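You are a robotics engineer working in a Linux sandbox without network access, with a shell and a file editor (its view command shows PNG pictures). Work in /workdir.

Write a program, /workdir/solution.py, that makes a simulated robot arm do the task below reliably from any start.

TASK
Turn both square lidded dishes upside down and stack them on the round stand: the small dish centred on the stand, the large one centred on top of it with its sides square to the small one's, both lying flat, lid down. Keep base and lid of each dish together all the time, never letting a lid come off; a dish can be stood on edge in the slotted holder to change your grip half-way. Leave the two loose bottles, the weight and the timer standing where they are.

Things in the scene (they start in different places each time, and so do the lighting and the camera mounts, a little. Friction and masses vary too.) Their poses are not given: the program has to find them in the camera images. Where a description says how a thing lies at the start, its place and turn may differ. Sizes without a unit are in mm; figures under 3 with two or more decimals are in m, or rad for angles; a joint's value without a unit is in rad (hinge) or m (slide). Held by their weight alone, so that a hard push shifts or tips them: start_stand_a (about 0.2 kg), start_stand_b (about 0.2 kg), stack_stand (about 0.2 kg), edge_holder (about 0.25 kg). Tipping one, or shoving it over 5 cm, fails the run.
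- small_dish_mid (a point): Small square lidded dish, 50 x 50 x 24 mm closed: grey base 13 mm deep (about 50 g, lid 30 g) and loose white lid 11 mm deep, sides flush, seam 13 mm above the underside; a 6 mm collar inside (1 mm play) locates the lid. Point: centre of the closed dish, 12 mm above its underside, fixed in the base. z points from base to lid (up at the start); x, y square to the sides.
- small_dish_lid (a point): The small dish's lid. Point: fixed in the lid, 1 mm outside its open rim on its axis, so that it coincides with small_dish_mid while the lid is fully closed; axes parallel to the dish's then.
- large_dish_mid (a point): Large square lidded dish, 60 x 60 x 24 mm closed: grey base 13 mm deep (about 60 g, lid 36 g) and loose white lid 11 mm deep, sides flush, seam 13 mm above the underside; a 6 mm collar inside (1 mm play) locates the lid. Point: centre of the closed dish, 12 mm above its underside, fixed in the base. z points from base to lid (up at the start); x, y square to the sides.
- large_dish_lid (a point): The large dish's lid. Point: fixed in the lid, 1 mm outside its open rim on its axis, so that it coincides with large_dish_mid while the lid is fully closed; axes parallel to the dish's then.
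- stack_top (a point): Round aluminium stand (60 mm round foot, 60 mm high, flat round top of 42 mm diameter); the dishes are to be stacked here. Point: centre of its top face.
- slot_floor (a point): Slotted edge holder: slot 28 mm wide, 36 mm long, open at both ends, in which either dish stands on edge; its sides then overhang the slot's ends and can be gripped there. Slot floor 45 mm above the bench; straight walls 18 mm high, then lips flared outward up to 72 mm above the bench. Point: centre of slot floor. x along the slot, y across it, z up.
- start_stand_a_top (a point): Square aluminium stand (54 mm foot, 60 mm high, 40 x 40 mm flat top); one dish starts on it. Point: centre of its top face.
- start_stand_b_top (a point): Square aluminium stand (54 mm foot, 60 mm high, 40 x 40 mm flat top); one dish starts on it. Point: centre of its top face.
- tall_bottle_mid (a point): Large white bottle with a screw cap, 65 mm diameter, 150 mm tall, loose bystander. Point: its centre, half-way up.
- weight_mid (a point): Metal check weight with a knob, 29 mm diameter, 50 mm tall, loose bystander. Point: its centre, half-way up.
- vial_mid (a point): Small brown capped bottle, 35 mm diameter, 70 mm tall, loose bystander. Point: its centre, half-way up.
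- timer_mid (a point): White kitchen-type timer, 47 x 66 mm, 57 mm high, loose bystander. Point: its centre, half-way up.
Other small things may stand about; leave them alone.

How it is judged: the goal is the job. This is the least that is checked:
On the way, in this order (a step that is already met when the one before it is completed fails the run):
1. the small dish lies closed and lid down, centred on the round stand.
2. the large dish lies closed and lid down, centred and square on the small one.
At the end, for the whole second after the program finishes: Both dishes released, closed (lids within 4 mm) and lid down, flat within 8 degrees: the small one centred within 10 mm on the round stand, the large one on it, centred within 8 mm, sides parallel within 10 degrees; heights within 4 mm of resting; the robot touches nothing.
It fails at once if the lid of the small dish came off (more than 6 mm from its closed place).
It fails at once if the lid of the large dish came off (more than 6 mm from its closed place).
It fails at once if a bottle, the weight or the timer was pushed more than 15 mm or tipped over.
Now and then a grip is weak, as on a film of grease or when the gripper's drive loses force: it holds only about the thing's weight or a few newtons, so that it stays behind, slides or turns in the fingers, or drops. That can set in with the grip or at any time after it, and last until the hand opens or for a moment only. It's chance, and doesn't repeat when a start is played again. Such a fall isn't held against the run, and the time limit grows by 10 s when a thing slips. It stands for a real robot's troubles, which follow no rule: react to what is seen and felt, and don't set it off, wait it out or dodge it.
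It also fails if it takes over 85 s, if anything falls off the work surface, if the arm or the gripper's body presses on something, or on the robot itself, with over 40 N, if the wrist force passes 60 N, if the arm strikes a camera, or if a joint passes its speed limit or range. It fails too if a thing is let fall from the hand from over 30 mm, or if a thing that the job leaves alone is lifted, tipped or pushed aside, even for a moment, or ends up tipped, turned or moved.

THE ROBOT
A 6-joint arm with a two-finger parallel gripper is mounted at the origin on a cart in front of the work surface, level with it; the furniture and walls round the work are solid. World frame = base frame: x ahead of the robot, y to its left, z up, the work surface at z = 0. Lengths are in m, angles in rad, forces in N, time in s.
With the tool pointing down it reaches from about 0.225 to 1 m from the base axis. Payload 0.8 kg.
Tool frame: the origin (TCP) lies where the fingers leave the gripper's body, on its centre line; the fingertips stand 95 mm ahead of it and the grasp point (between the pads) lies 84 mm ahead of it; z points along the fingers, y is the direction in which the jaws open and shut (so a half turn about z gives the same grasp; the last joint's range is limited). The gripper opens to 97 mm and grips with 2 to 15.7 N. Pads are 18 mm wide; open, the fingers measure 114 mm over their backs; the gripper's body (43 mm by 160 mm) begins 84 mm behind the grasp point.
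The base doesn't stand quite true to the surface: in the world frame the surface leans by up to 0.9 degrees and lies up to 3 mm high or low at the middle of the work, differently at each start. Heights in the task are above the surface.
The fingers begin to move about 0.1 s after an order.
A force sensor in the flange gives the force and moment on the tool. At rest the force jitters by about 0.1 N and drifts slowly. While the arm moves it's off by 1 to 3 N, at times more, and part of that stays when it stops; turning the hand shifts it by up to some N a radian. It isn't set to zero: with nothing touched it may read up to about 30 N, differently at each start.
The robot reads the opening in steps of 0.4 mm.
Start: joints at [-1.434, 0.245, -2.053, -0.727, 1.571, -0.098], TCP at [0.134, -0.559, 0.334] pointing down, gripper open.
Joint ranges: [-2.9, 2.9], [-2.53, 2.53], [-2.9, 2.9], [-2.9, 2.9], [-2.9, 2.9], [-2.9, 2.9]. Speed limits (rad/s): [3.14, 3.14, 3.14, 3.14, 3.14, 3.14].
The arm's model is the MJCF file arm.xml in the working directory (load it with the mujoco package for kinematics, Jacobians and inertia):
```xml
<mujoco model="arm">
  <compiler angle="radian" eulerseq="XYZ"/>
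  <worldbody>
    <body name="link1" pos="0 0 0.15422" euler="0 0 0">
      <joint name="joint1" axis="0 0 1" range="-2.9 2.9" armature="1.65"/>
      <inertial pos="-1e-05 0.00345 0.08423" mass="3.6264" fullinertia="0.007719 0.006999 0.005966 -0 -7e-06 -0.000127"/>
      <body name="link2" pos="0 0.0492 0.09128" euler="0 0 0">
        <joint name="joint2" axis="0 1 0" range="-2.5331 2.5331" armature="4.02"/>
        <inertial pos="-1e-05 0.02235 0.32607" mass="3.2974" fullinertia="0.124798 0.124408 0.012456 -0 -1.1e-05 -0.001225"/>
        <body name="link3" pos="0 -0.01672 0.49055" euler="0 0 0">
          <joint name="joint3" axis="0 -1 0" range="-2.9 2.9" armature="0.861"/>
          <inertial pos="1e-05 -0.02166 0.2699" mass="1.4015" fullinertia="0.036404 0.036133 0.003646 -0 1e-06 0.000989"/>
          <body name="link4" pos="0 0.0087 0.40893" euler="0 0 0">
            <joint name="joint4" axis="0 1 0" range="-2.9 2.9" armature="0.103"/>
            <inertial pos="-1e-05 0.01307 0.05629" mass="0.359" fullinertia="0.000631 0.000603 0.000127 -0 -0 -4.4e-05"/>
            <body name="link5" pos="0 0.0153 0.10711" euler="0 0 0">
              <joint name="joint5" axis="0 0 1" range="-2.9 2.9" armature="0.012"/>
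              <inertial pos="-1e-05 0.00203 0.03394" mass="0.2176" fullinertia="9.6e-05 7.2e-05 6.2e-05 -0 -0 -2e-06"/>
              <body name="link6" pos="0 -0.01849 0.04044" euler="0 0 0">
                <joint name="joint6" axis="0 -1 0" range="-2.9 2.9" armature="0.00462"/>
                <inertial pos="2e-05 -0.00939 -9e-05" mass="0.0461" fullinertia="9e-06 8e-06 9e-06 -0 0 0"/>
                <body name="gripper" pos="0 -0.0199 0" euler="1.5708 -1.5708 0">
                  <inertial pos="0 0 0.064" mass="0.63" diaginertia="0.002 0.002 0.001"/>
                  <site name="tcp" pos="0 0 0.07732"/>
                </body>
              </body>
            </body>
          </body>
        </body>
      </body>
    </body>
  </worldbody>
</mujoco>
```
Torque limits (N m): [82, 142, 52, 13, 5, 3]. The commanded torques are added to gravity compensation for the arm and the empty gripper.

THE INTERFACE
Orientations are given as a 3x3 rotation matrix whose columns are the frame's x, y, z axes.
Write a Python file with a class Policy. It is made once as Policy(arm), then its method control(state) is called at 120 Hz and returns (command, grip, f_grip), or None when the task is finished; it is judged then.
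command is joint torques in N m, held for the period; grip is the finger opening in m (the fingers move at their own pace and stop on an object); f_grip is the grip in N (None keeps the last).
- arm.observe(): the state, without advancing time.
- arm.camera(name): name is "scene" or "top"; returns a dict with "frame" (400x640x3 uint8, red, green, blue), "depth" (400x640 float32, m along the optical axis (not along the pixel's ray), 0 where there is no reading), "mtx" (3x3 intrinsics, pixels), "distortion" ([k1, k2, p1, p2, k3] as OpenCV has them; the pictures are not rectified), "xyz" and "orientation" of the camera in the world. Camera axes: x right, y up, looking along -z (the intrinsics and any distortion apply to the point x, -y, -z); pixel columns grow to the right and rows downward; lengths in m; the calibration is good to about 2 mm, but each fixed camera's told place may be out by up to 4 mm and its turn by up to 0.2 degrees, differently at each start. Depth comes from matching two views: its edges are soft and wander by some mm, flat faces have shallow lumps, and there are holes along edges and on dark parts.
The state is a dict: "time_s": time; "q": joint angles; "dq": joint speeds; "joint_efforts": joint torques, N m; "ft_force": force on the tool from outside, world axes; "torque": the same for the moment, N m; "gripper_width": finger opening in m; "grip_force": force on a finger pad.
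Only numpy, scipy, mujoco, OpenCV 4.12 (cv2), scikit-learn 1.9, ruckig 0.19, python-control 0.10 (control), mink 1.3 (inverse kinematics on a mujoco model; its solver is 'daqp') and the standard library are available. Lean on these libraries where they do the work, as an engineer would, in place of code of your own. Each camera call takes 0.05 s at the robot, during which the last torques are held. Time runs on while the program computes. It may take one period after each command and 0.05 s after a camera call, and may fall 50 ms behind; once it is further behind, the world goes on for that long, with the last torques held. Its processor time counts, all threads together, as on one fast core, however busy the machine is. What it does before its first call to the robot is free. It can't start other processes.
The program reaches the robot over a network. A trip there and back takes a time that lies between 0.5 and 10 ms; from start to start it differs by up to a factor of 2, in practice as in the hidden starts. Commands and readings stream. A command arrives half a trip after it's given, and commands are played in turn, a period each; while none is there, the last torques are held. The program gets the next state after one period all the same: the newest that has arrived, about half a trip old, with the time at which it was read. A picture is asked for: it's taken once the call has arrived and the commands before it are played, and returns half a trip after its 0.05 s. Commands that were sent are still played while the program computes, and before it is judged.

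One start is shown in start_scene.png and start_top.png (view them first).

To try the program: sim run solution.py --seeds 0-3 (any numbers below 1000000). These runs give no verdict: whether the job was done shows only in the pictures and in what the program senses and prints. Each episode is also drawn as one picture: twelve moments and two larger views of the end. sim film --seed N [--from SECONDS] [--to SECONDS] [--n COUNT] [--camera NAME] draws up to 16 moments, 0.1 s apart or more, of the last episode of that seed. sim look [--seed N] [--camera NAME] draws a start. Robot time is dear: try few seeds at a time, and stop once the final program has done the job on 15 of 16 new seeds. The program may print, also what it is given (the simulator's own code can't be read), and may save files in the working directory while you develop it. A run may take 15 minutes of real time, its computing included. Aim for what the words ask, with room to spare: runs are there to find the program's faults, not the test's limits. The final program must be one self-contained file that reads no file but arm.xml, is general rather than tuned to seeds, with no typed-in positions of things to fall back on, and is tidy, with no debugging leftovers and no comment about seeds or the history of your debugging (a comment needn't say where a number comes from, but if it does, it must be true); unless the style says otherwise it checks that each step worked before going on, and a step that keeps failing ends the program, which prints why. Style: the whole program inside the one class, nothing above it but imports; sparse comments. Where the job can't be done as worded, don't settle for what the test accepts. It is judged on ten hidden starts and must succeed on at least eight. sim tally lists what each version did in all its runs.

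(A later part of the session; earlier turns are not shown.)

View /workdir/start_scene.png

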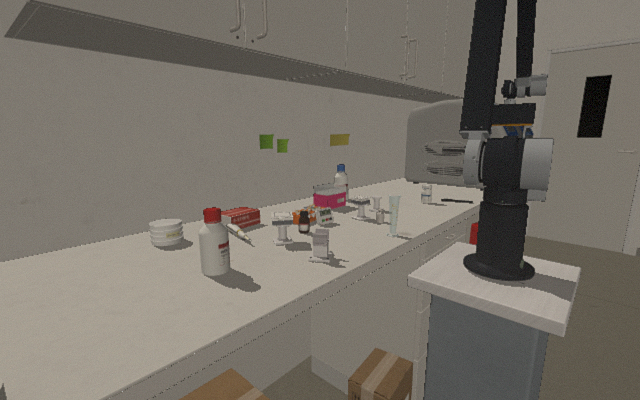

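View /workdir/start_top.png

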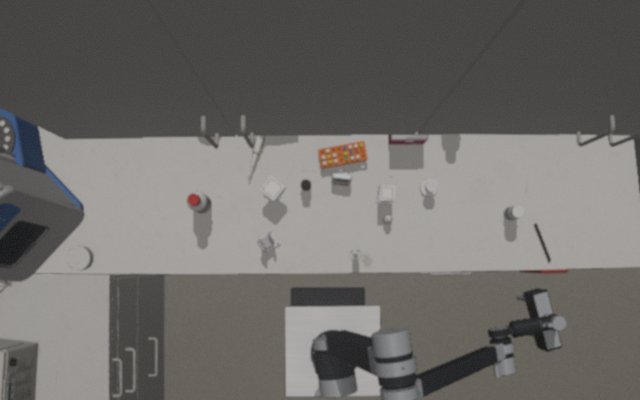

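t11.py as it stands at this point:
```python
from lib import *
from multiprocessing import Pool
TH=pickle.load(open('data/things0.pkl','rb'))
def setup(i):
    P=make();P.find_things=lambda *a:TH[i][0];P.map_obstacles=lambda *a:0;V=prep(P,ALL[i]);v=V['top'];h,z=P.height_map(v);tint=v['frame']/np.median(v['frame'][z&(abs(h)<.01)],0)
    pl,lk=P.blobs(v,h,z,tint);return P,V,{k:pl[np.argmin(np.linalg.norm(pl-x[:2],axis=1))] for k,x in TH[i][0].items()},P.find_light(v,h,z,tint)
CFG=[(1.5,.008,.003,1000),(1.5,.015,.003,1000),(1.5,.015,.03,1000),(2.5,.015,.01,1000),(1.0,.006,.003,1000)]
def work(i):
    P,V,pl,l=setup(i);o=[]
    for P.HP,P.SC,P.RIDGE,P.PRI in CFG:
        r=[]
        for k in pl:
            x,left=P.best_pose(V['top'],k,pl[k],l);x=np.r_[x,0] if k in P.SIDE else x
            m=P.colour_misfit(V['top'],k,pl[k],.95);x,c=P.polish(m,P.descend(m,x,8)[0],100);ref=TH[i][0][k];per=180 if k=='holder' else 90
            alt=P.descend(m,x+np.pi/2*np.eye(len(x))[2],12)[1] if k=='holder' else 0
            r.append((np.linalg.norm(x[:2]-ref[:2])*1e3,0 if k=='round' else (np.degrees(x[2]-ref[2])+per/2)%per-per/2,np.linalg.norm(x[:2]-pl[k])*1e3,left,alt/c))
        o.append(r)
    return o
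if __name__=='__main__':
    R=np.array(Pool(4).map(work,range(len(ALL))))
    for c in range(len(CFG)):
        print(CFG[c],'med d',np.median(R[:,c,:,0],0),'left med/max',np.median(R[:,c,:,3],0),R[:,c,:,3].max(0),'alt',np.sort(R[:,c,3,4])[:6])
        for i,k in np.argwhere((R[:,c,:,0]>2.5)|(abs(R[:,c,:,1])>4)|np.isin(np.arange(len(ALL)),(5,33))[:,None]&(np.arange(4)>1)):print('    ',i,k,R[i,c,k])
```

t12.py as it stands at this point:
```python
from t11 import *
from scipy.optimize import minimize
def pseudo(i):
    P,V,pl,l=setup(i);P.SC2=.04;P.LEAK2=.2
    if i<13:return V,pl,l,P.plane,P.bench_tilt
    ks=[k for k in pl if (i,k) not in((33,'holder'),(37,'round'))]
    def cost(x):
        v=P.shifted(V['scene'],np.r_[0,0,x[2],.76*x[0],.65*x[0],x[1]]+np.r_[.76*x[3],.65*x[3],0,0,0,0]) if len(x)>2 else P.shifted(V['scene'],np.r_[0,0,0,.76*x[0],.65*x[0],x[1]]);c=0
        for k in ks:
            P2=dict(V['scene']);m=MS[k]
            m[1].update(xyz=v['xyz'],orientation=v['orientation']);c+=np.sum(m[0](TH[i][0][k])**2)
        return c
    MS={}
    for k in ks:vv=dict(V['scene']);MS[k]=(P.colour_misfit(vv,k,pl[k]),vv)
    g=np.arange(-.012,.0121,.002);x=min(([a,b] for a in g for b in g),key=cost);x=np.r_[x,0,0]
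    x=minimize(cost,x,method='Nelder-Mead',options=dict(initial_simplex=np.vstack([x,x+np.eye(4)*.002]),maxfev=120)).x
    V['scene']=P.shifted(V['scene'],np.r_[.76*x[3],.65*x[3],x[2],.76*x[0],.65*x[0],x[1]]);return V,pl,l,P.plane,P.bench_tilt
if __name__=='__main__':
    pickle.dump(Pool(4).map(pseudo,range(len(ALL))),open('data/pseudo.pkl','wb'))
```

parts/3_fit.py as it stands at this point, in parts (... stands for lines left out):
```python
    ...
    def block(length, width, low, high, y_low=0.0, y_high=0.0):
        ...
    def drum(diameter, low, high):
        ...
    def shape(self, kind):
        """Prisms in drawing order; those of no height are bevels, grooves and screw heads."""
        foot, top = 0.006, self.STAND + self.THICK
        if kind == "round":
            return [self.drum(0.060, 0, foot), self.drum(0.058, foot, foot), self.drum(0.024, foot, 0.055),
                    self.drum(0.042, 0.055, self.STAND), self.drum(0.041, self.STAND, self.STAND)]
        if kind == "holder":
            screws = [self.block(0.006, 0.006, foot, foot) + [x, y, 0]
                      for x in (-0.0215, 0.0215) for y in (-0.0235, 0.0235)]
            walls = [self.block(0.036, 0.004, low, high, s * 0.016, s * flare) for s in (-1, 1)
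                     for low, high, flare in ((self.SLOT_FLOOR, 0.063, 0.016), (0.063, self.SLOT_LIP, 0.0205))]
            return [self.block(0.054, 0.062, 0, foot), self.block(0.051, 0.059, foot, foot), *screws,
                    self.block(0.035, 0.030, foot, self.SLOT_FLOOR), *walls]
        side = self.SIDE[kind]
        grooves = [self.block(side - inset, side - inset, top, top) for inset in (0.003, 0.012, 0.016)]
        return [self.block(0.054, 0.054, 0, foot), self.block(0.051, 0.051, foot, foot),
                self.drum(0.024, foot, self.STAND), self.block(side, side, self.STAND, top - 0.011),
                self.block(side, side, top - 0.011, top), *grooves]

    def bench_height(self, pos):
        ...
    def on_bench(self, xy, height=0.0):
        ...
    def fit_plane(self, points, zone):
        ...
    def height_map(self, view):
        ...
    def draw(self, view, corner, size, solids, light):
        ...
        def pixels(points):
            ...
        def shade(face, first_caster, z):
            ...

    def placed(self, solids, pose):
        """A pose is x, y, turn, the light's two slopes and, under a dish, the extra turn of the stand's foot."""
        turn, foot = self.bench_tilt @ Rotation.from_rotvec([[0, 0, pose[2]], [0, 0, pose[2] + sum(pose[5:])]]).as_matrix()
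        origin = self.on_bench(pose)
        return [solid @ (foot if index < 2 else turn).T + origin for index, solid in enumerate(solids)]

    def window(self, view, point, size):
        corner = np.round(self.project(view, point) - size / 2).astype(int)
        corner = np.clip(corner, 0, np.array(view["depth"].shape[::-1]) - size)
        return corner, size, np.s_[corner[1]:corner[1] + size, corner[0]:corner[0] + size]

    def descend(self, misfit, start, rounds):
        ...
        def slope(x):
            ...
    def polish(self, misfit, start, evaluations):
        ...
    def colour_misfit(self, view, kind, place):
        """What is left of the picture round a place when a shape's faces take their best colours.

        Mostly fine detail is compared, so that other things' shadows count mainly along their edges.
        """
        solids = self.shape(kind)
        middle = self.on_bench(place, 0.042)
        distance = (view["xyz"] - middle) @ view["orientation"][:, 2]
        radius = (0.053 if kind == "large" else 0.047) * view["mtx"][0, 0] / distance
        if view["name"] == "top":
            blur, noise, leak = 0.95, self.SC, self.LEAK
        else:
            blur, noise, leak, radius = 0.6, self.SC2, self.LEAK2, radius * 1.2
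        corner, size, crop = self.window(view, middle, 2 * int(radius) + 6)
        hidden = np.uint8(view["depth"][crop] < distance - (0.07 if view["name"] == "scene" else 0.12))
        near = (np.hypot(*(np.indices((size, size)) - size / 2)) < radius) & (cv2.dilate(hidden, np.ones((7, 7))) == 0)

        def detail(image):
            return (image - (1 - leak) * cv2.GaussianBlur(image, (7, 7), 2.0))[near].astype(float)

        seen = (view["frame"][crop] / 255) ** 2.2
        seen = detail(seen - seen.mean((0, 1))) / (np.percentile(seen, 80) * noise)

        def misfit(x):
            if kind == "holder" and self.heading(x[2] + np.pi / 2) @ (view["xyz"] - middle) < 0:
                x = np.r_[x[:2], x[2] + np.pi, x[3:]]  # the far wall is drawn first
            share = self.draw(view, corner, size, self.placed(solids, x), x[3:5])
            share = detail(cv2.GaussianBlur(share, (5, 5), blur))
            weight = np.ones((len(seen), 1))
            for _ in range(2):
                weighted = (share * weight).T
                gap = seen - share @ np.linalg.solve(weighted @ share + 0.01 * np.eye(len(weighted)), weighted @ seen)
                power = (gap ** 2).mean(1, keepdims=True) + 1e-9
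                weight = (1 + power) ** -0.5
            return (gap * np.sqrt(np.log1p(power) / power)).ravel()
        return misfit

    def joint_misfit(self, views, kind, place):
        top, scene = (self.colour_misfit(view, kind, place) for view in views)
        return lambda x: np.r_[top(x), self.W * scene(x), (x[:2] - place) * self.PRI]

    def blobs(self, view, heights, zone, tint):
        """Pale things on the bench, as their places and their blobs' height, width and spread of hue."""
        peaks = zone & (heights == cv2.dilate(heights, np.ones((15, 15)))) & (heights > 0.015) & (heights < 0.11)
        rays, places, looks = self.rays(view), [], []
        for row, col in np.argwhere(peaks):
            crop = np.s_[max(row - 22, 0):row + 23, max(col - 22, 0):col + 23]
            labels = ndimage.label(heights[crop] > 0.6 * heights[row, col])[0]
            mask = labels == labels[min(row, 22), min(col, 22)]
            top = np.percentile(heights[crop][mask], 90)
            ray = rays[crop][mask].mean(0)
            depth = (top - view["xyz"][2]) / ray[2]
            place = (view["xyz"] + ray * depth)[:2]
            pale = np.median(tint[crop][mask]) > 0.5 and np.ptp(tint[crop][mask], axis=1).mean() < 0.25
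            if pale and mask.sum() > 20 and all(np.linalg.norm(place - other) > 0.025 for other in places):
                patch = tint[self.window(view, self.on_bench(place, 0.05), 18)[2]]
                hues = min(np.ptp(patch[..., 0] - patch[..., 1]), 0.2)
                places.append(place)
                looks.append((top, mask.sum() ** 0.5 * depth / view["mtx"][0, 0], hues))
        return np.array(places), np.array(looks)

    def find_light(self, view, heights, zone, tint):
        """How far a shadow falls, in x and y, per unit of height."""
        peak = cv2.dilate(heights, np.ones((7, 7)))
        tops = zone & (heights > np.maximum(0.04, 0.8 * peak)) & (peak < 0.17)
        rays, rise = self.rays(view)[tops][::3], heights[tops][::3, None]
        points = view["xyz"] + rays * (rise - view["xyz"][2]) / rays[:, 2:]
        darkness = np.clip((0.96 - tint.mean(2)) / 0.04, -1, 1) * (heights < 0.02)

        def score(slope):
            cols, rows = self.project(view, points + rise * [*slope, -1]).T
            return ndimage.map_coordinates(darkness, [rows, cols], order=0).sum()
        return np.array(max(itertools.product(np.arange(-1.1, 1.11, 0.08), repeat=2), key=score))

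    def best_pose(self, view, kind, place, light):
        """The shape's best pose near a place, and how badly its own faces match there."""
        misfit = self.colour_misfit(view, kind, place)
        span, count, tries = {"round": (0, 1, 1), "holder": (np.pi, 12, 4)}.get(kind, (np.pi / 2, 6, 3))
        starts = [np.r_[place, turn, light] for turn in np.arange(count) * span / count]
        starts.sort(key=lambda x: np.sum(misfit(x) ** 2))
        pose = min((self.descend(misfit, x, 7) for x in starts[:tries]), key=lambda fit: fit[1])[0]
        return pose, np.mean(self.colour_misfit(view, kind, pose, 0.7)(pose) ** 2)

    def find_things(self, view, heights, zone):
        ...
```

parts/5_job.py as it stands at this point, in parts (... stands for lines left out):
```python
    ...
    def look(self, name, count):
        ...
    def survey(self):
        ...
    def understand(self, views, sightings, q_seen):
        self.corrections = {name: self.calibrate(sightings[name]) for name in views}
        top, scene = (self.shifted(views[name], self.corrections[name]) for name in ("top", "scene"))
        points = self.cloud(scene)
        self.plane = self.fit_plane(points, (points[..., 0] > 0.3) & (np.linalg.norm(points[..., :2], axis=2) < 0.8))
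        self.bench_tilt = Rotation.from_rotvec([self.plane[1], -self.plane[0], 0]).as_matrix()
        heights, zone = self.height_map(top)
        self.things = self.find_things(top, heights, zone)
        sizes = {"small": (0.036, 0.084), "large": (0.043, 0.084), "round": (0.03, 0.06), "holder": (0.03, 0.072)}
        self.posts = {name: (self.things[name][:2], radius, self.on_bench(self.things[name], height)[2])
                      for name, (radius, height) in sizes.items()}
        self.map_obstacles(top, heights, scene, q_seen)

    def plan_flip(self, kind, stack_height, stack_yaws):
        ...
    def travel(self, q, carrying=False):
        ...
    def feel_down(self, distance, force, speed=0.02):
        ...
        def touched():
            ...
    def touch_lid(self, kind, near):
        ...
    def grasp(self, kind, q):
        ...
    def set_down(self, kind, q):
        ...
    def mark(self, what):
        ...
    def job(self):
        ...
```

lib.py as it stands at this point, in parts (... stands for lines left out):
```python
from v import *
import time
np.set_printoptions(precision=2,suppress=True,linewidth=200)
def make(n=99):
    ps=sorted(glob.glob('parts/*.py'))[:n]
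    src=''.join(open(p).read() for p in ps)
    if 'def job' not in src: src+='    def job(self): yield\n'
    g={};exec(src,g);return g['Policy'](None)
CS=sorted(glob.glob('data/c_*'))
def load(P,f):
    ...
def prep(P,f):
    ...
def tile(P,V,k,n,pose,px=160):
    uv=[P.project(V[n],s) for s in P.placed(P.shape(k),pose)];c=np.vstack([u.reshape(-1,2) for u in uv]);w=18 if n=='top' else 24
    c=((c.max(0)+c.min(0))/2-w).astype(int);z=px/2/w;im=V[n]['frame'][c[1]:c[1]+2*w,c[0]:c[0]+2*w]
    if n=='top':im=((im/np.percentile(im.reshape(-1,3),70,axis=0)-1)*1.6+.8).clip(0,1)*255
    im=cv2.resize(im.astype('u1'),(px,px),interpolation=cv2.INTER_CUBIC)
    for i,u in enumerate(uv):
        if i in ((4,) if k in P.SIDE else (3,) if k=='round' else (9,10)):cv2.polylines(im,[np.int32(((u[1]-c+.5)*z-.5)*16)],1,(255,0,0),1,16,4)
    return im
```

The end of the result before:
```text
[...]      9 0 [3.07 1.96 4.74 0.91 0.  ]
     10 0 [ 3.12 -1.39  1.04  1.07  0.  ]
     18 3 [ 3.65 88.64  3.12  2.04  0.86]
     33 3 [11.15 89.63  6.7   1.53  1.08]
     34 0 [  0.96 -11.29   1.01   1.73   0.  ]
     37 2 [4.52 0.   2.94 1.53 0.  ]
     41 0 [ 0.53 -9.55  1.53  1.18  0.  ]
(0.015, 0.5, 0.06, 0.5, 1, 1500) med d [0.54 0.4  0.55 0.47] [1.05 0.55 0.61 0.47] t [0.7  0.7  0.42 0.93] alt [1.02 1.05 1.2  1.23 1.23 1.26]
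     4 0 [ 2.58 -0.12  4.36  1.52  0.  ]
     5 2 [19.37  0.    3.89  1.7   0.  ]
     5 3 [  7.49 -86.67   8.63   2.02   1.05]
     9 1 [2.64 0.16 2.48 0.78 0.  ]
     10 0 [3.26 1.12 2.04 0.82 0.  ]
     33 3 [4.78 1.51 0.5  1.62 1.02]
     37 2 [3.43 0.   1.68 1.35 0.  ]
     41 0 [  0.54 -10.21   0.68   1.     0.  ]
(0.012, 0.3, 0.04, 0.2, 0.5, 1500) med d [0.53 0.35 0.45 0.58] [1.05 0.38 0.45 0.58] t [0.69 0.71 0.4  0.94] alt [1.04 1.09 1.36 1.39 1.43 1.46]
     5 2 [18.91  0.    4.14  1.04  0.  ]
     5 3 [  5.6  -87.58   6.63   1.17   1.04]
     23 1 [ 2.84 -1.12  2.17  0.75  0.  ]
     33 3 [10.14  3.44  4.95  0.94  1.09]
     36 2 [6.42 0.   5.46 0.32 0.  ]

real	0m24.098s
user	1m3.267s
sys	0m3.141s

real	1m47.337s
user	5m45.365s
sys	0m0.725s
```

```bash
cd /workdir; cat > t14.py <<'E'
from lib import *
TH=pickle.load(open('data/things0.pkl','rb'));PS=pickle.load(open('data/pseudo.pkl','rb'))
P=make();P.SC,P.LEAK,P.SC2,P.LEAK2,P.W,P.PRI=.012,.3,.04,.2,.5,1500
fig,a=plt.subplots(4,7,figsize=(24,14))
for r,i in enumerate((5,33)):
    V,pl,l,P.plane,P.bench_tilt=PS[i];print(l,TH[i][0]);m=P.joint_misfit((V['top'],V['scene']),'holder',pl['holder'])
    for j,y in enumerate((-28,62)):
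        fs=[P.polish(m,P.descend(m,np.r_[pl['holder']+d,np.radians(y),l],10)[0],150) for d in np.array([(0,0),(1,1),(1,-1),(-1,1),(-1,-1)])*.004];x,c=min(fs,key=lambda f:f[1]);print(np.array([f[1] for f in fs]),(x[:2]-pl['holder'])*1e3,np.degrees(x[2]),x[3:])
        for k,n in enumerate(('top','scene')):
            v=V[n];cn,s,crop=P.window(v,P.on_bench(pl['holder'],.042),44);sh=cv2.GaussianBlur(P.draw(v,cn,s,P.placed(P.shape('holder'),x),x[3:5]),(5,5),.95-.35*k).reshape(s*s,-1);im=v['frame'][crop].reshape(-1,3)/255
            mod=sh@np.linalg.solve(sh.T@sh+.01*np.eye(sh.shape[1]),sh.T@(im-im.mean(0)))+im.mean(0);f=lambda z:((z.reshape(s,s,3)-im.min())/np.ptp(im)).clip(0,1)
            a[2*r+k,0].imshow(f(im));a[2*r+k,1+j].imshow(f(mod));a[2*r+k,3+j].imshow(tile(P,V,'holder',n,x,300))
            a[2*r+k,5].imshow(P.cloud(v)[crop][...,2],cmap='turbo',vmin=0,vmax=.08);d=v['depth'][crop];a[2*r+k,6].imshow(d,cmap='turbo',vmin=d[22,22]-.05,vmax=d[22,22]+.1)
plt.tight_layout();plt.savefig('a.png',dpi=80)
E
python t14.py
```

View /workdir/a.png

```text
[-0.22 -1.1 ] {'small': array([ 0.49, -0.32,  0.48, -0.29, -1.24,  0.07]), 'large': array([ 0.57, -0.1 ,  0.51, -0.34, -1.35, -0.04]), 'round': array([ 0.42,  0.39,  0.19,  0.54, -2.33]), 'holder': array([ 0.5 ,  0.09,  1.07, -0.14, -1.03])}
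[1.12 1.11 1.11 1.11 1.1 ] [ 3.61 -7.53] -26.01041541397963 [-0.12 -1.2 ]
[1.21 1.21 1.21 1.28 1.27] [ 5.57 -5.25] 67.14610349021065 [-0.27 -0.97]
[ 0.1  -1.02] {'small': array([ 0.52, -0.35,  1.15,  0.12, -1.37,  0.03]), 'large': array([ 0.49,  0.28,  1.28,  0.78, -0.29,  0.  ]), 'round': array([ 0.4 , -0.2 ,  0.02,  0.14, -1.09]), 'holder': array([ 0.58,  0.14,  1.07, -0.3 , -0.87])}
[0.83 1.08 0.79 0.77 0.76] [-5.98 -1.92] -28.56276202636135 [ 0.03 -1.28]
[0.94 0.97 0.95 0.94 0.97] [-5.34  2.19] 63.857972026967 [-0.04 -0.79]
```

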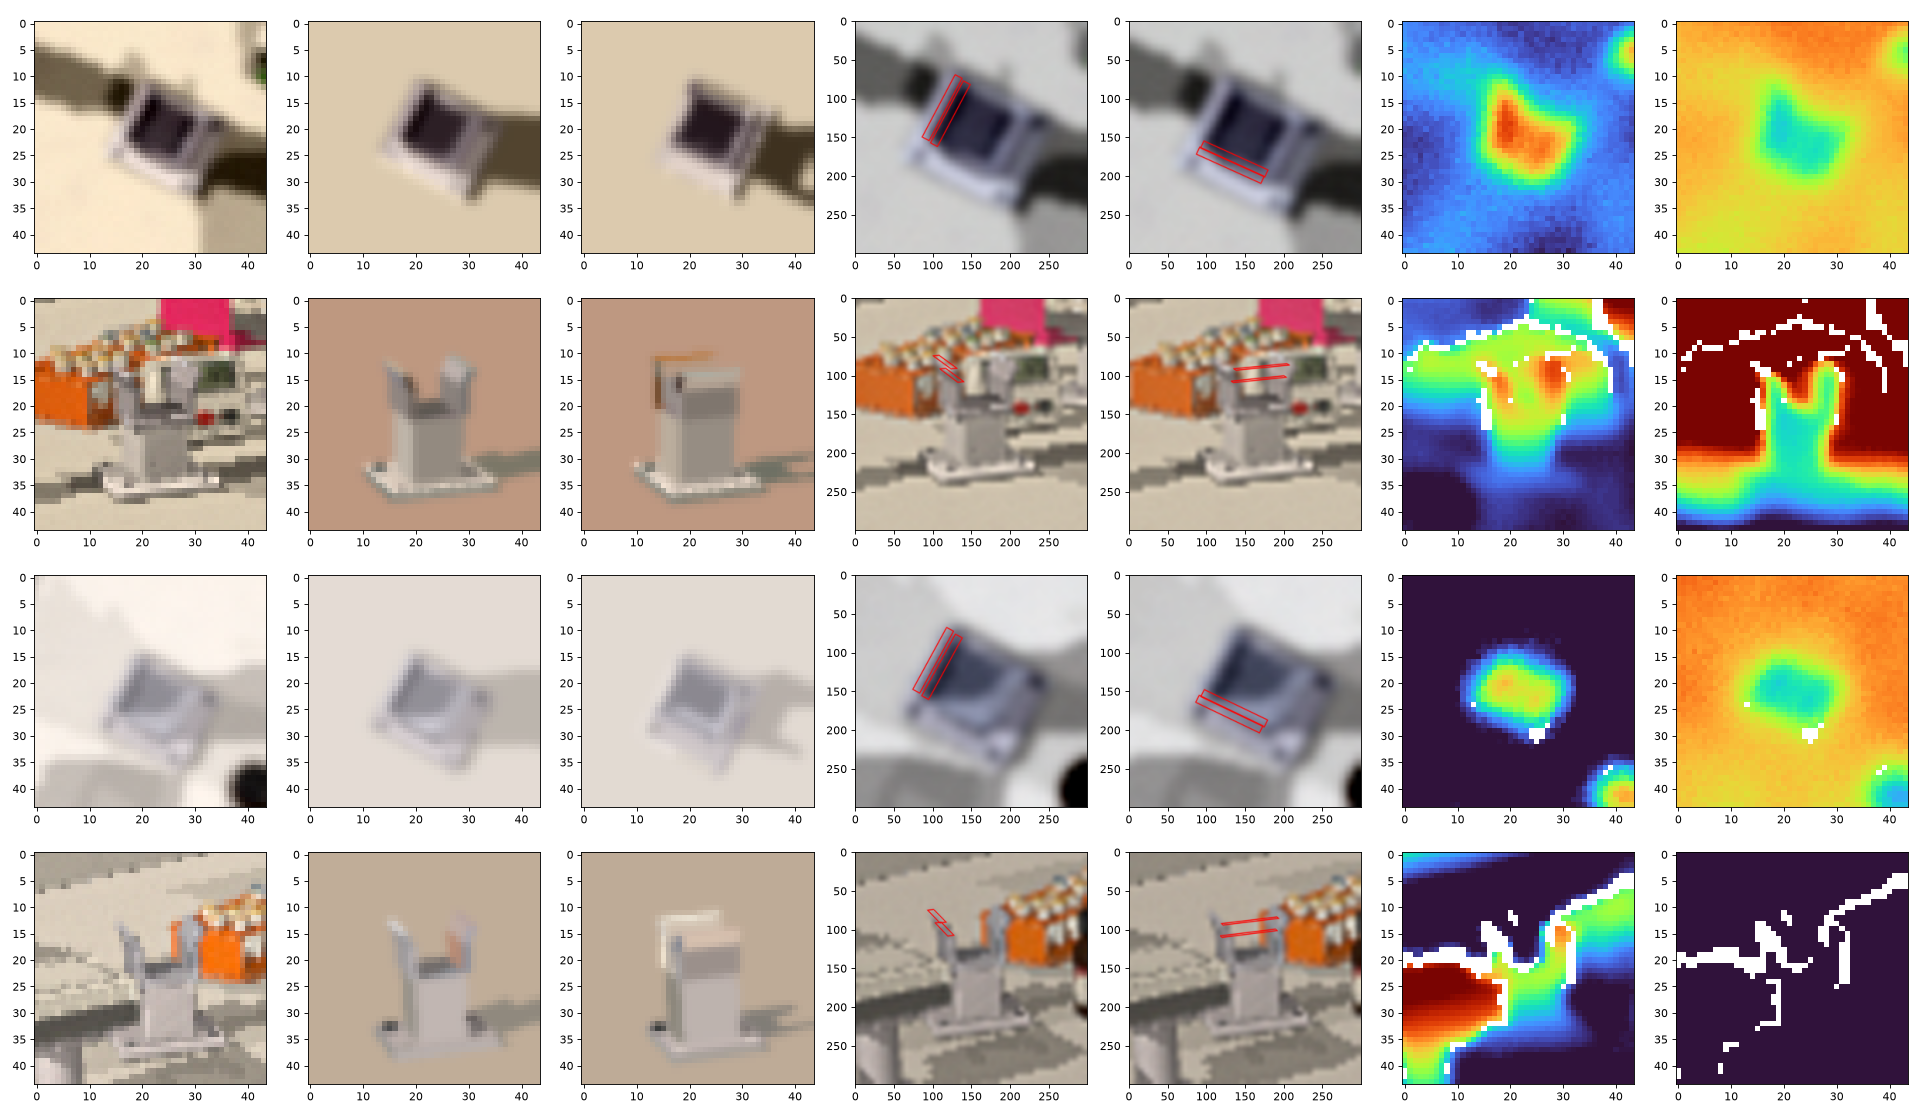

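```bash
cd /workdir; python - <<'E'
s=open('parts/3_fit.py').read()
a=s.index("    def draw");b=s.index("    def window")
s=s[:a]+'''    def mesh(self, kind):
        """A shape's corners, each prism's slice of them, and its faces as rows of corner numbers."""
        solids = self.shape(kind)
        prisms, faces, first = [], [], 0
        for solid in solids:
            count = solid.shape[1]
            low = first + np.arange(count)
            sides = np.c_[low, np.roll(low, -1), np.roll(low, -1) + count, low + count]
            flat = solid[0, 0, 2] == solid[1, 0, 2]
            faces.append([low + count] if flat else [*sides, low + count])
            prisms.append(slice(first, first + 2 * count))
            first += 2 * count
        return np.vstack([solid.reshape(-1, 3) for solid in solids]), prisms, faces

    def draw(self, view, corner, size, mesh, pose):
        """The share that each face or shadow has in each pixel of a window.

        A pose is x, y, turn, the light's two slopes and, under a dish, the extra turn of the stand's foot.
        """
        local, prisms, faces = mesh
        turns = pose[2] + sum(pose[5:]) * (np.arange(len(local)) < prisms[1].stop)
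        spun = (local[:, 0] + 1j * local[:, 1]) * np.exp(1j * turns)
        floors = np.array([0, local[prisms[1].start, 2], self.SLOT_FLOOR])[:, None, None]
        upright = np.c_[spun.real, spun.imag, local[:, 2]]
        fallen = upright + (local[:, 2:] - floors) * [*pose[3:5], -1]
        world = np.concatenate([upright[None], fallen]) @ self.bench_tilt.T + self.on_bench(pose)
        zoom = 5 if size <= 38 else 3
        outline, *shadows = np.int32(((self.project(view, world) - corner + 0.5) * zoom - 0.5) * 16)
        canvas = np.zeros((size * zoom, size * zoom), np.uint8)
        labels = itertools.count(1)

        def shade(face, casters, points):
            shadow = np.zeros_like(canvas)
            for prism in casters:
                cv2.fillConvexPoly(shadow, cv2.convexHull(points[prism]), 1, shift=4)
            canvas[(canvas == face) & (shadow > 0)] = next(labels)

        shade(0, prisms, shadows[0])
        for index, prism in enumerate(prisms):
            for face in faces[index]:
                if cv2.contourArea(outline[face], oriented=True) < 0:
                    label = next(labels)
                    cv2.fillConvexPoly(canvas, outline[face], label, shift=4)
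            for floor, points in zip(floors[1:], shadows[1:]):
                if index == 1 and floor == floors[1] or local[prism.stop - 1, 2] == floor == self.SLOT_FLOOR:
                    shade(label, prisms[index + 1:], points)
        cell, count = np.arange(size * zoom) // zoom, next(labels)
        tally = np.bincount(((cell[:, None] * size + cell) * count + canvas).ravel(), minlength=size * size * count)
        return tally.reshape(size, size, -1).astype(np.float32) / zoom ** 2

'''+s[b:]
s=s.replace("        solids = self.shape(kind)\n        middle","        mesh = self.mesh(kind)\n        middle").replace("self.draw(view, corner, size, self.placed(solids, x), x[3:5])","self.draw(view, corner, size, mesh, x)")
s=s.replace("self.SC, self.LEAK\n","0.012, 0.35\n").replace("0.6, self.SC2, self.LEAK2,","0.6, 0.04, 0.25,").replace("self.W * scene(x), (x[:2] - place) * self.PRI","0.55 * scene(x), (x[:2] - place) / 0.0009")
s=s.replace("-1.1, 1.11, 0.08","-1.5, 1.51, 0.1")
s=s.replace("""as their places and their blobs' height, width and spread of hue.\"\"\"""","""as their places, their blobs' looks and the blobs' spread in x and y.\"\"\"""")
s=s.replace("rays, places, looks = self.rays(view), [], []","rays, places, looks, spreads = self.rays(view), [], [], []").replace("                places.append(place)\n","                places.append(place)\n                spreads.append(np.cov(rays[crop][mask][:, :2].T))\n").replace("return np.array(places), np.array(looks)","return np.array(places), np.array(looks), spreads")
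a=s.index("    def best_pose")
s=s[:a]+'''    def rough_pose(self, misfit, kind, place, light):
        span, count, tries = {"round": (0, 1, 1), "holder": (np.pi, 12, 4)}.get(kind, (np.pi / 2, 6, 3))
        starts = [np.r_[place, turn, light] for turn in np.arange(count) * span / count]
        starts.sort(key=lambda x: np.sum(misfit(x) ** 2))
        return min((self.descend(misfit, x, 7) for x in starts[:tries]), key=lambda fit: fit[1])

    def fine_pose(self, misfit, pose, place):
        starts = [pose] + [np.r_[place + shift, pose[2:]] for shift in itertools.product((-0.003, 0.003), repeat=2)]
        best = min((self.descend(misfit, start, 7) for start in starts), key=lambda fit: fit[1])[0]
        return self.polish(misfit, best, 110)

    def find_things(self, views, heights, zone):
        """Poses of the two dishes, the round stand and the holder."""
        top = views[0]
        tint = top["frame"] / np.median(top["frame"][zone & (abs(heights) < 0.01)], axis=0)
        places, looks, spreads = self.blobs(top, heights, zone, tint)
        if len(places) < len(self.LOOKS):
            raise self.Failure("too few things are seen on the bench")
        light = self.find_light(top, heights, zone, tint)
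        kinds = list(self.LOOKS)
        unlike = np.array([(((looks - look) / self.LOOKS_SPREAD) ** 2).sum(1) for look in self.LOOKS.values()])
        cost, poses = np.full(unlike.shape, 100.0), {}
        for row, col in np.argwhere(unlike < unlike.min(1, keepdims=True) + 12):
            misfit = self.colour_misfit(top, kinds[row], places[col])
            poses[row, col], left = self.rough_pose(misfit, kinds[row], places[col], light)
            cost[row, col] = left + 0.1 * unlike[row, col]
        things = {}
        self.dbg = [cost]
        for row, col in zip(*linear_sum_assignment(cost)):
            kind, place = kinds[row], places[col]
            if cost[row, col] > 5:
                raise self.Failure(f"nothing on the bench looks like the '{kind}' shape")
            misfit = self.joint_misfit(views, kind, place)
            pose = np.r_[poses[row, col], 0] if kind in self.SIDE else poses[row, col]
            if kind != "holder":
                things[kind] = self.fine_pose(misfit, pose, place)[0]
                continue
            # The holder is nearly square, so both ways round are tried. Its blob is wider across the slot.
            ranked = []
            for turn in (0, np.pi / 2):
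                fitted, left = self.fine_pose(misfit, np.r_[pose[:2], pose[2] + turn, light], place)
                along, across = (self.heading(fitted[2] + angle)[:2] for angle in (0, np.pi / 2))
                ranked.append((np.log(left) + 0.1 * np.log(along @ spreads[col] @ along / (across @ spreads[col] @ across)), fitted, np.log(left)))
            self.dbg.append(sorted((r[0], r[2]) for r in ranked))
            things[kind] = min(ranked, key=lambda entry: entry[0])[1]
        return things

'''
open('parts/3_fit.py','w').write(s)
s=open('parts/5_job.py').read()
s=s.replace("self.find_things(top, heights","self.find_things((top, scene), heights");open('parts/5_job.py','w').write(s)
s=open('lib.py').read()
s=s.replace("P.placed(P.shape(k),pose)","[x@Rotation.from_rotvec([0,0,pose[2]]).as_matrix().T@P.bench_tilt.T+P.on_bench(pose) for x in P.shape(k)]").replace("(9,10)","(8,10)").replace("import time","import time\nfrom scipy.spatial.transform import Rotation")
open('lib.py','w').write(s)
E
cat > t15.py <<'E'
from lib import *
from multiprocessing import Pool
TH=pickle.load(open('data/things0.pkl','rb'));PS=pickle.load(open('data/pseudo.pkl','rb'))
def work(i):
    P=make();V,pl,l,P.plane,P.bench_tilt=PS[i];t=time.time();T=P.find_things((V['top'],V['scene']),*P.height_map(V['top']));t=time.time()-t
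    d=[];c,h=P.dbg
    for k in T:
        per=180 if k=='holder' else 90;d+=[np.linalg.norm(T[k][:2]-TH[i][0][k][:2])*1e3]+([] if k=='round' else [(np.degrees(T[k][2]-TH[i][0][k][2])+per/2)%per-per/2])
    im=np.hstack([tile(P,V,k,'top',T[k]) for k in T]+[tile(P,V,k,'scene',T[k]) for k in T])
    return '%2d t%.1f %s margin %.2f (%.2f) cls %s'%(i,t,np.round(d,1),h[1][0]-h[0][0],h[1][1]-h[0][1],' '.join(str(np.sort(x[x<50])[:2].round(1)) for x in c)),im,max(np.abs(d))
if __name__=='__main__':
    R=Pool(4).map(work,range(len(PS)))
    for r in R:print(r[0])
    cv2.imwrite('a.png',np.vstack([r[1] for r in sorted(R,key=lambda r:-r[2])[:8]])[...,::-1])
E
OMP_NUM_THREADS=1 python t15.py
```

View /workdir/a.png

```text
 0 t3.5 [ 0.7  0.1  0.7  0.8  0.5  1.2 -1. ] margin 0.76 (0.69) cls [1.7 3.2] [1.] [0.6] [1.7 2.4]
 1 t3.2 [ 1.3  0.3  0.7 -0.5  0.5  0.5  0.4] margin 0.54 (0.41) cls [0.7 3.1] [0.9] [0.5 3.1] [1.9]
 2 t3.2 [ 0.2  0.5  0.3 -0.   0.7  0.   0.5] margin 0.48 (0.31) cls [1.6 3.9] [1.] [0.6] [2.]
 3 t3.5 [0.9 2.1 1.6 0.9 0.5 0.2 0.2] margin 0.49 (0.40) cls [0.9 2.8] [1.5] [0.9 2.7] [1.2 2.4]
 4 t3.3 [ 0.3  0.4  0.7 -1.5  0.   0.5  0.3] margin 0.69 (0.59) cls [1.2] [1.1] [0.6 3.5] [0.9]
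 5 t4.0 [  1.1   0.6   0.4  -0.3  19.7   5.7 -88.2] margin 0.16 (0.02) cls [2.2 2.7] [1.9] [3.4] [2.6 3.9]
 6 t3.5 [ 0.9 -1.1  0.4 -1.3  0.3  0.2 -0.4] margin 0.88 (0.56) cls [1.1] [1.] [0.6 3.4] [0.7]
 7 t3.6 [ 1.   0.6  0.2 -0.1  1.9  0.7 -0.8] margin 0.60 (0.42) cls [1.  2.5] [0.7] [1.5 4. ] [1.  1.3]
 8 t3.7 [ 1.3 -1.5  1.5  1.5  0.4  0.5  0.1] margin 0.56 (0.43) cls [2.3 2.5] [1.3] [1.5] [0.9 4.1]
 9 t3.5 [ 1.5  0.4  0.1 -0.2  0.3  0.2 -0.8] margin 0.68 (0.51) cls [0.9 2.9] [1.9] [0.6] [0.9 3.9]
10 t3.4 [1.7 0.6 0.4 0.2 1.3 0.2 0.7] margin 0.90 (0.73) cls [1.3] [0.6] [0.9] [0.8 4.1]
11 t4.1 [ 0.3  1.2  0.3  0.3  1.1  0.2 -0.1] margin 0.53 (0.46) cls [1.8 2.6] [1.2 2.8] [1.4] [1.1]
12 t3.6 [ 0.9 -0.4  0.4  0.8  0.2  1.  -0.6] margin 0.69 (0.58) cls [0.9 2.8] [1.1] [0.7 3.3] [1.1]
13 t4.3 [0.9 0.5 0.4 0.6 0.1 0.3 0.1] margin 0.65 (0.58) cls [1.5 3. ] [1.  2.9] [1.6] [2.3 3.6]
14 t3.8 [ 0.4  0.   0.7 -0.3  0.4  0.4  0.5] margin 0.78 (0.58) cls [1.5 2. ] [0.9] [1.2] [0.9]
15 t3.5 [ 0.4 -0.9  0.1 -0.3  0.2  0.5 -0.7] margin 0.51 (0.32) cls [1.9 1.9] [1.4 2.5] [0.5] [1.3]
16 t4.1 [ 0.1 -0.2  1.7 -2.2  0.4  0.7  0.6] margin 0.78 (0.64) cls [0.9 3.1] [1.1] [0.6] [1.  4.9]
17 t4.2 [ 0.3  0.6  0.2  1.3  0.6  0.5 -0.7] margin 0.72 (0.55) cls [1.5 3. ] [2.3] [1.1] [1.  3.7]
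18 t3.4 [ 0.4 -0.3  0.3  0.1  0.2  0.1 -0.2] margin 0.76 (0.63) cls [1.3 2.6] [0.7] [1.2 3.7] [1.6]
19 t3.7 [ 0.3 -2.   0.1  0.   0.1  0.7 -0.1] margin 0.54 (0.41) cls [1.6 2.6] [0.8] [0.9] [1.5 1.5]
20 t3.9 [ 0.1 -0.8  0.5 -0.8  0.3  0.5 -1.1] margin 0.74 (0.58) cls [1.2 2.1] [1.2] [1.  3.7] [1.2 2. ]
21 t3.4 [ 0.1 -0.3  0.3 -0.2  0.8  0.2 -0.8] margin 0.61 (0.48) cls [1.1 2. ] [1.] [1.2 2.8] [1.3]
22 t3.5 [ 0.3 -1.   0.5  2.1  0.4  0.4 -0.2] margin 0.69 (0.55) cls [2.1 3.7] [1.8 3.3] [1.4 3.4] [1.1]
23 t3.6 [ 3.2  2.5  3.2 -2.1  0.5  0.1 -0.3] margin 0.51 (0.41) cls [1.4 2.2] [1.6 2.6] [0.7] [1.3 4.6]
24 t3.5 [ 0.6  0.2  0.4 -0.   0.5  0.5  0.5] margin 0.59 (0.36) cls [1.4 3.3] [1.6] [1.4] [1.3]
25 t3.9 [ 0.2  0.   0.9 -0.   0.8  2.3  1. ] margin 0.69 (0.49) cls [1.2 2.9] [1.4 2.6] [0.5] [1.1 3.5]
26 t3.9 [ 0.2  0.2  0.4 -0.3  0.8  0.6  0.7] margin 0.53 (0.42) cls [1.9 3.5] [1.4] [1.] [1.6 2.1]
27 t4.0 [ 0.6  0.   0.1 -0.6  0.3  1.1 -1.6] margin 0.59 (0.48) cls [1.1 2.5] [1.2] [0.9 3. ] [1.]
28 t4.0 [ 0.6 -0.1  0.4 -0.4  0.4  0.7 -0.7] margin 0.54 (0.45) cls [1.6 2.1] [1.2 2.9] [1.4] [1.8 2.5]
29 t4.3 [582.8  28.6   0.6  -0.3   1.2   0.1  -0.3] margin 0.71 (0.60) cls [2.4 2.6] [1.5] [1.  2.9] [1.7 2.1]
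30 t3.8 [ 0.2  1.1  0.3 -0.5  0.4  0.4 -0.7] margin 0.69 (0.58) cls [1.1 3.2] [0.8 2.4] [0.8 3.4] [1.6 2.1]
31 t3.9 [ 0.9 -0.5  0.3 -0.5  0.1  1.6 -0.1] margin 0.65 (0.47) cls [1.6 2. ] [2.2 2.7] [0.8] [1.3 1.6]
32 t3.6 [ 0.6 -3.6  0.4  0.1  0.1  0.1 -0.1] margin 0.67 (0.51) cls [1.1 2.5] [1.1] [0.7 3.1] [1.5]
33 t3.6 [  0.9   0.1   0.5   1.1   0.4  11.5 -89.7] margin 0.22 (0.08) cls [1.6 2.8] [1.8 2.6] [1.8 2.7] [2.  2.1]
34 t3.4 [ 0.9  1.   0.3 -0.4  0.3  0.4  0.8] margin 0.50 (0.39) cls [1.9 3.1] [0.9] [0.9] [1.8 4. ]
35 t3.4 [ 0.6 -0.4  0.7  0.1  0.2  0.4  1.2] margin 0.89 (0.72) cls [1.1 2.4] [1.] [0.8] [1.1]
36 t3.3 [ 0.5 -0.1  0.1  0.4  6.5  0.4  1.7] margin 0.59 (0.43) cls [2.1 2.6] [1.1] [1.6] [1.3]
37 t3.6 [ 0.1 -0.   0.4  0.2  4.3  0.9 -1. ] margin 0.45 (0.36) cls [1.3] [0.8] [1.7 3.5] [1.4 2.5]
38 t4.1 [ 0.   0.3  0.4  0.1  0.5  0.5 -0. ] margin 0.66 (0.53) cls [1.4 2.1] [1.6] [1.1 3.7] [1.3 1.9]
39 t3.6 [ 0.6  0.5  0.9  0.5  0.1  0.4 -0.8] margin 0.76 (0.61) cls [1.5 2.7] [1.6] [0.9] [1.8]
40 t3.7 [ 0.1 -0.4  0.1 -0.3  1.2  0.9 -0.3] margin 0.67 (0.52) cls [1.1 2.3] [0.7] [1.1] [1.]
41 t3.7 [ 0.6  0.2  0.1 -0.5  0.6  0.6  0.9] margin 0.57 (0.40) cls [1.3 2.1] [1.2] [0.9] [1.7 2. ]
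42 t3.4 [ 0.2  0.4  0.9 -2.8  0.9  0.6 -0.4] margin 0.77 (0.60) cls [0.7] [1.6] [0.8 3.2] [1.2]
```

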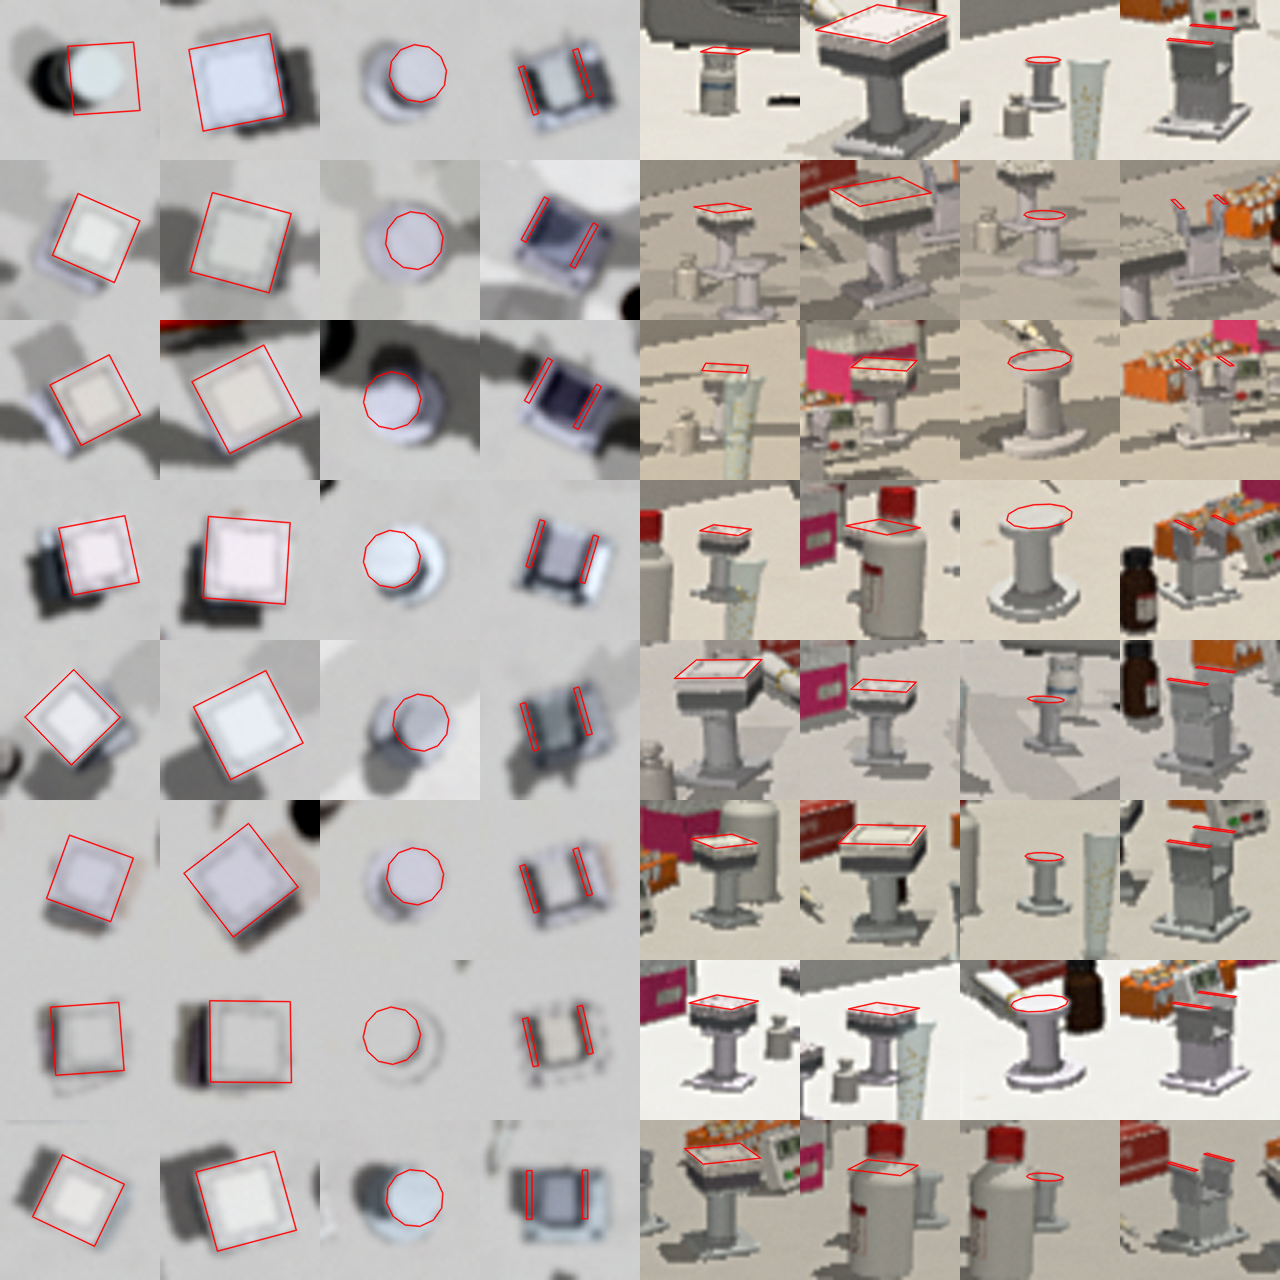

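```bash
cd /workdir; python - <<'E'
s=open('parts/3_fit.py').read()
s=s.replace('''        if kind == "holder":
            screws''','''        if kind == "jar":
            return [self.drum(0.043, 0, 0.03), self.drum(0.043, 0.03, 0.06), self.drum(0.040, 0.06, top)]
        if kind == "holder":
            screws''')
s=s.replace('{"round": (0, 1, 1), "holder"','{"round": (0, 1, 1), "jar": (0, 1, 1), "holder"')
s=s.replace('''            cost[row, col] = left + 0.1 * unlike[row, col]
''','''            cost[row, col] = left + 0.1 * unlike[row, col]
            if kinds[row] == "small":  # a white jar makes much the same blob
                as_jar = self.rough_pose(self.colour_misfit(top, "jar", places[col]), "jar", places[col], light)[1]
                cost[row, col] += 2 * np.log(left / as_jar)
''')
open('parts/3_fit.py','w').write(s)
E
OMP_NUM_THREADS=1 python t15.py | sed 's/margin.*cls//'
```

```text
 0 t3.8 [ 0.7  0.1  0.7  0.8  0.5  1.2 -1. ]  [1.  3.9] [1.] [0.6] [1.7 2.4]
 1 t3.6 [ 1.3  0.3  0.7 -0.5  0.5  0.5  0.4]  [-0.8  5. ] [0.9] [0.5 3.1] [1.9]
 2 t3.3 [ 0.2  0.5  0.3 -0.   0.7  0.   0.5]  [1.  5.6] [1.] [0.6] [2.]
 3 t3.5 [0.9 2.1 1.6 0.9 0.5 0.2 0.2]  [0.2 4.4] [1.5] [0.9 2.7] [1.2 2.4]
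 4 t3.4 [ 0.3  0.4  0.7 -1.5  0.   0.5  0.3]  [0.7] [1.1] [0.6 3.5] [0.9]
 5 t3.8 [  1.1   0.6   0.4  -0.3  19.7   5.7 -88.2]  [1.6 3.3] [1.9] [3.4] [2.6 3.9]
 6 t3.9 [ 0.9 -1.1  0.4 -1.3  0.3  0.2 -0.4]  [0.6] [1.] [0.6 3.4] [0.7]
 7 t3.6 [ 1.   0.6  0.2 -0.1  1.9  0.7 -0.8]  [-0.6  4.8] [0.7] [1.5 4. ] [1.  1.3]
 8 t3.6 [ 1.3 -1.5  1.5  1.5  0.4  0.5  0.1]  [1.9 2.2] [1.3] [1.5] [0.9 4.1]
 9 t3.5 [ 1.5  0.4  0.1 -0.2  0.3  0.2 -0.8]  [-0.6  3.3] [1.9] [0.6] [0.9 3.9]
10 t3.7 [1.7 0.6 0.4 0.2 1.3 0.2 0.7]  [0.8] [0.6] [0.9] [0.8 4.1]
11 t3.7 [ 0.3  1.2  0.3  0.3  1.1  0.2 -0.1]  [1.4 1.9] [1.2 2.8] [1.4] [1.1]
12 t4.0 [ 0.9 -0.4  0.4  0.8  0.2  1.  -0.6]  [-0.9  5.4] [1.1] [0.7 3.3] [1.1]
13 t3.6 [0.9 0.5 0.4 0.6 0.1 0.3 0.1]  [0.2 2. ] [1.  2.9] [1.6] [2.3 3.6]
14 t3.8 [ 0.4  0.   0.7 -0.3  0.4  0.4  0.5]  [0.4 0.8] [0.9] [1.2] [0.9]
15 t3.7 [ 0.4 -0.9  0.1 -0.3  0.2  0.5 -0.7]  [1.3 1.6] [1.4 2.5] [0.5] [1.3]
16 t3.3 [ 0.1 -0.2  1.7 -2.2  0.4  0.7  0.6]  [-0.5  4.9] [1.1] [0.6] [1.  4.9]
17 t4.2 [ 0.3  0.6  0.2  1.3  0.6  0.5 -0.7]  [0.3 2.6] [2.3] [1.1] [1.  3.7]
18 t3.4 [ 0.4 -0.3  0.3  0.1  0.2  0.1 -0.2]  [0.4 1.8] [0.7] [1.2 3.7] [1.6]
19 t3.6 [ 0.3 -2.   0.1  0.   0.1  0.7 -0.1]  [0.9 1.6] [0.8] [0.9] [1.5 1.5]
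20 t4.7 [ 0.1 -0.8  0.5 -0.8  0.3  0.5 -1.1]  [-0.   1.1] [1.2] [1.  3.7] [1.2 2. ]
21 t3.4 [ 0.1 -0.3  0.3 -0.2  0.8  0.2 -0.8]  [-0.5  3.1] [1.] [1.2 2.8] [1.3]
22 t3.6 [ 0.3 -1.   0.5  2.1  0.4  0.4 -0.2]  [1.4 5.7] [1.8 3.3] [1.4 3.4] [1.1]
23 t4.3 [ 3.2  2.5  3.2 -2.1  0.5  0.1 -0.3]  [1.  1.4] [1.6 2.6] [0.7] [1.3 4.6]
24 t3.8 [ 0.6  0.2  0.4 -0.   0.5  0.5  0.5]  [0.  3.9] [1.6] [1.4] [1.3]
25 t4.0 [ 0.2  0.   0.9 -0.   0.8  2.3  1. ]  [-0.3  4.1] [1.4 2.6] [0.5] [1.1 3.5]
26 t3.9 [ 0.2  0.2  0.4 -0.3  0.8  0.6  0.7]  [1.5 4.7] [1.4] [1.] [1.6 2.1]
27 t4.0 [ 0.6  0.   0.1 -0.6  0.3  1.1 -1.6]  [-0.4  1.2] [1.2] [0.9 3. ] [1.]
28 t3.7 [ 0.6 -0.1  0.4 -0.4  0.4  0.7 -0.7]  [0.5 1.6] [1.2 2.9] [1.4] [1.8 2.5]
29 t4.1 [ 0.1 -1.   0.6 -0.3  1.2  0.1 -0.3]  [2.  2.2] [1.5] [1.  2.9] [1.7 2.1]
30 t4.1 [ 0.2  1.1  0.3 -0.5  0.4  0.4 -0.7]  [-0.6  3.8] [0.8 2.4] [0.8 3.4] [1.6 2.1]
31 t4.1 [ 0.9 -0.5  0.3 -0.5  0.1  1.6 -0.1]  [0.7 1.4] [2.2 2.7] [0.8] [1.3 1.6]
32 t3.9 [ 0.6 -3.6  0.4  0.1  0.1  0.1 -0.1]  [0.2 2. ] [1.1] [0.7 3.1] [1.5]
33 t4.1 [  0.9   0.1   0.5   1.1   0.4  11.5 -89.7]  [0.8 3.1] [1.8 2.6] [1.8 2.7] [2.  2.1]
34 t3.6 [ 0.9  1.   0.3 -0.4  0.3  0.4  0.8]  [1.3 4.6] [0.9] [0.9] [1.8 4. ]
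35 t3.3 [ 0.6 -0.4  0.7  0.1  0.2  0.4  1.2]  [-0.1  3.5] [1.] [0.8] [1.1]
36 t3.4 [ 0.5 -0.1  0.1  0.4  6.5  0.4  1.7]  [1.6 5. ] [1.1] [1.6] [1.3]
37 t3.7 [ 0.1 -0.   0.4  0.2  4.3  0.9 -1. ]  [0.1] [0.8] [1.7 3.5] [1.4 2.5]
38 t4.0 [ 0.   0.3  0.4  0.1  0.5  0.5 -0. ]  [0.  1.6] [1.6] [1.1 3.7] [1.3 1.9]
39 t3.4 [ 0.6  0.5  0.9  0.5  0.1  0.4 -0.8]  [0.7 3.9] [1.6] [0.9] [1.8]
40 t3.6 [ 0.1 -0.4  0.1 -0.3  1.2  0.9 -0.3]  [-0.7  2.9] [0.7] [1.1] [1.]
41 t4.0 [ 0.6  0.2  0.1 -0.5  0.6  0.6  0.9]  [0.2 1.4] [1.2] [0.9] [1.7 2. ]
42 t3.7 [ 0.2  0.4  0.9 -2.8  0.9  0.6 -0.4]  [-1.3] [1.6] [0.8 3.2] [1.2]
```

```bash
cd /workdir; cat > t16.py <<'E'
from lib import *
from multiprocessing import Pool
TH=pickle.load(open('data/things0.pkl','rb'));PS=pickle.load(open('data/pseudo.pkl','rb'))
def work(i):
    P=make();V,pl,l,P.plane,P.bench_tilt=PS[i];v=V['top'];h,z=P.height_map(v);tint=v['frame']/np.median(v['frame'][z&(abs(h)<.01)],0);pls,lk,sp=P.blobs(v,h,z,tint);o=[]
    for p in (pl['small'],np.array([.45,-.61])):
        j=np.argmin(np.linalg.norm(pls-p,axis=1));p=pls[j];Vs=(v,V['scene'])
        x,a=P.rough_pose(P.colour_misfit(v,'small',p),'small',p,l);y,b=P.rough_pose(P.colour_misfit(v,'jar',p),'jar',p,l)
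        a2=P.descend(P.colour_misfit(V['scene'],'small',p),x,5)[1];b2=P.descend(P.colour_misfit(V['scene'],'jar',p),y,5)[1]
        R=Rotation.from_rotvec([0,0,x[2]]).as_matrix();g=np.linspace(-.021,.021,14);uv=P.project(v,P.on_bench(x,.084)+np.array([(s,t,0) for s in g for t in g])@R.T).round().astype(int);t=tint[uv[:,1],uv[:,0]].mean(1)
        o.append((lk[j][1]*1e3,a,np.log(a/b),np.log(a2/b2),t.std(),np.linalg.norm(x[:2]-p)*1e3,np.linalg.norm(y[:2]-p)*1e3))
    return o
R=np.array(Pool(4).map(work,range(len(PS))))
for k in range(2):print(np.nanpercentile(R[:,k],[0,5,50,95,100],axis=0))
print(R[[8,11,15,23,29]])
E
OMP_NUM_THREADS=1 python t16.py 2>&1 | grep -v -i warn
```

```text
[[41.56  0.67 -0.99 -0.95  0.02  0.34  0.  ]
 [41.93  0.72 -0.86 -0.58  0.02  0.43  0.02]
 [45.3   1.2  -0.48 -0.38  0.03  2.39  1.28]
 [49.26  1.89 -0.14 -0.09  0.06  5.04  3.9 ]
 [49.45  2.49 -0.1  -0.03  0.08  5.9   5.71]]
[[34.75  1.59  0.14  0.    0.08  0.    0.  ]
 [35.49  1.87  0.19  0.07  0.09  0.37  0.44]
 [38.06  2.13  0.64  0.45  0.15  1.55  1.94]
 [41.7   2.58  1.17  0.62  0.21  3.11  4.09]
 [43.81  2.98  1.46  0.65  0.21  3.32  4.49]]
[[[46.09  2.49 -0.15 -0.39  0.06  0.89  3.06]
  [36.59  1.89  1.46  0.61  0.12  0.65  0.62]]

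 [[48.44  1.63 -0.22 -0.09  0.06  1.69  1.  ]
  [37.4   2.14  0.51  0.31  0.15  1.77  1.94]]

 [[48.63  1.64 -0.18 -0.5   0.03  2.52  1.05]
  [35.27  2.14  0.22  0.52  0.18  0.35  0.  ]]

 [[47.46  1.45 -0.1  -0.39  0.08  1.43  1.57]
  [35.77  2.06  0.9   0.48  0.16  0.59  1.53]]

 [[45.32  1.85 -0.24 -0.42  0.03  2.22  0.21]
  [41.13  2.1   0.51  0.56  0.11  0.96  0.59]]]
```

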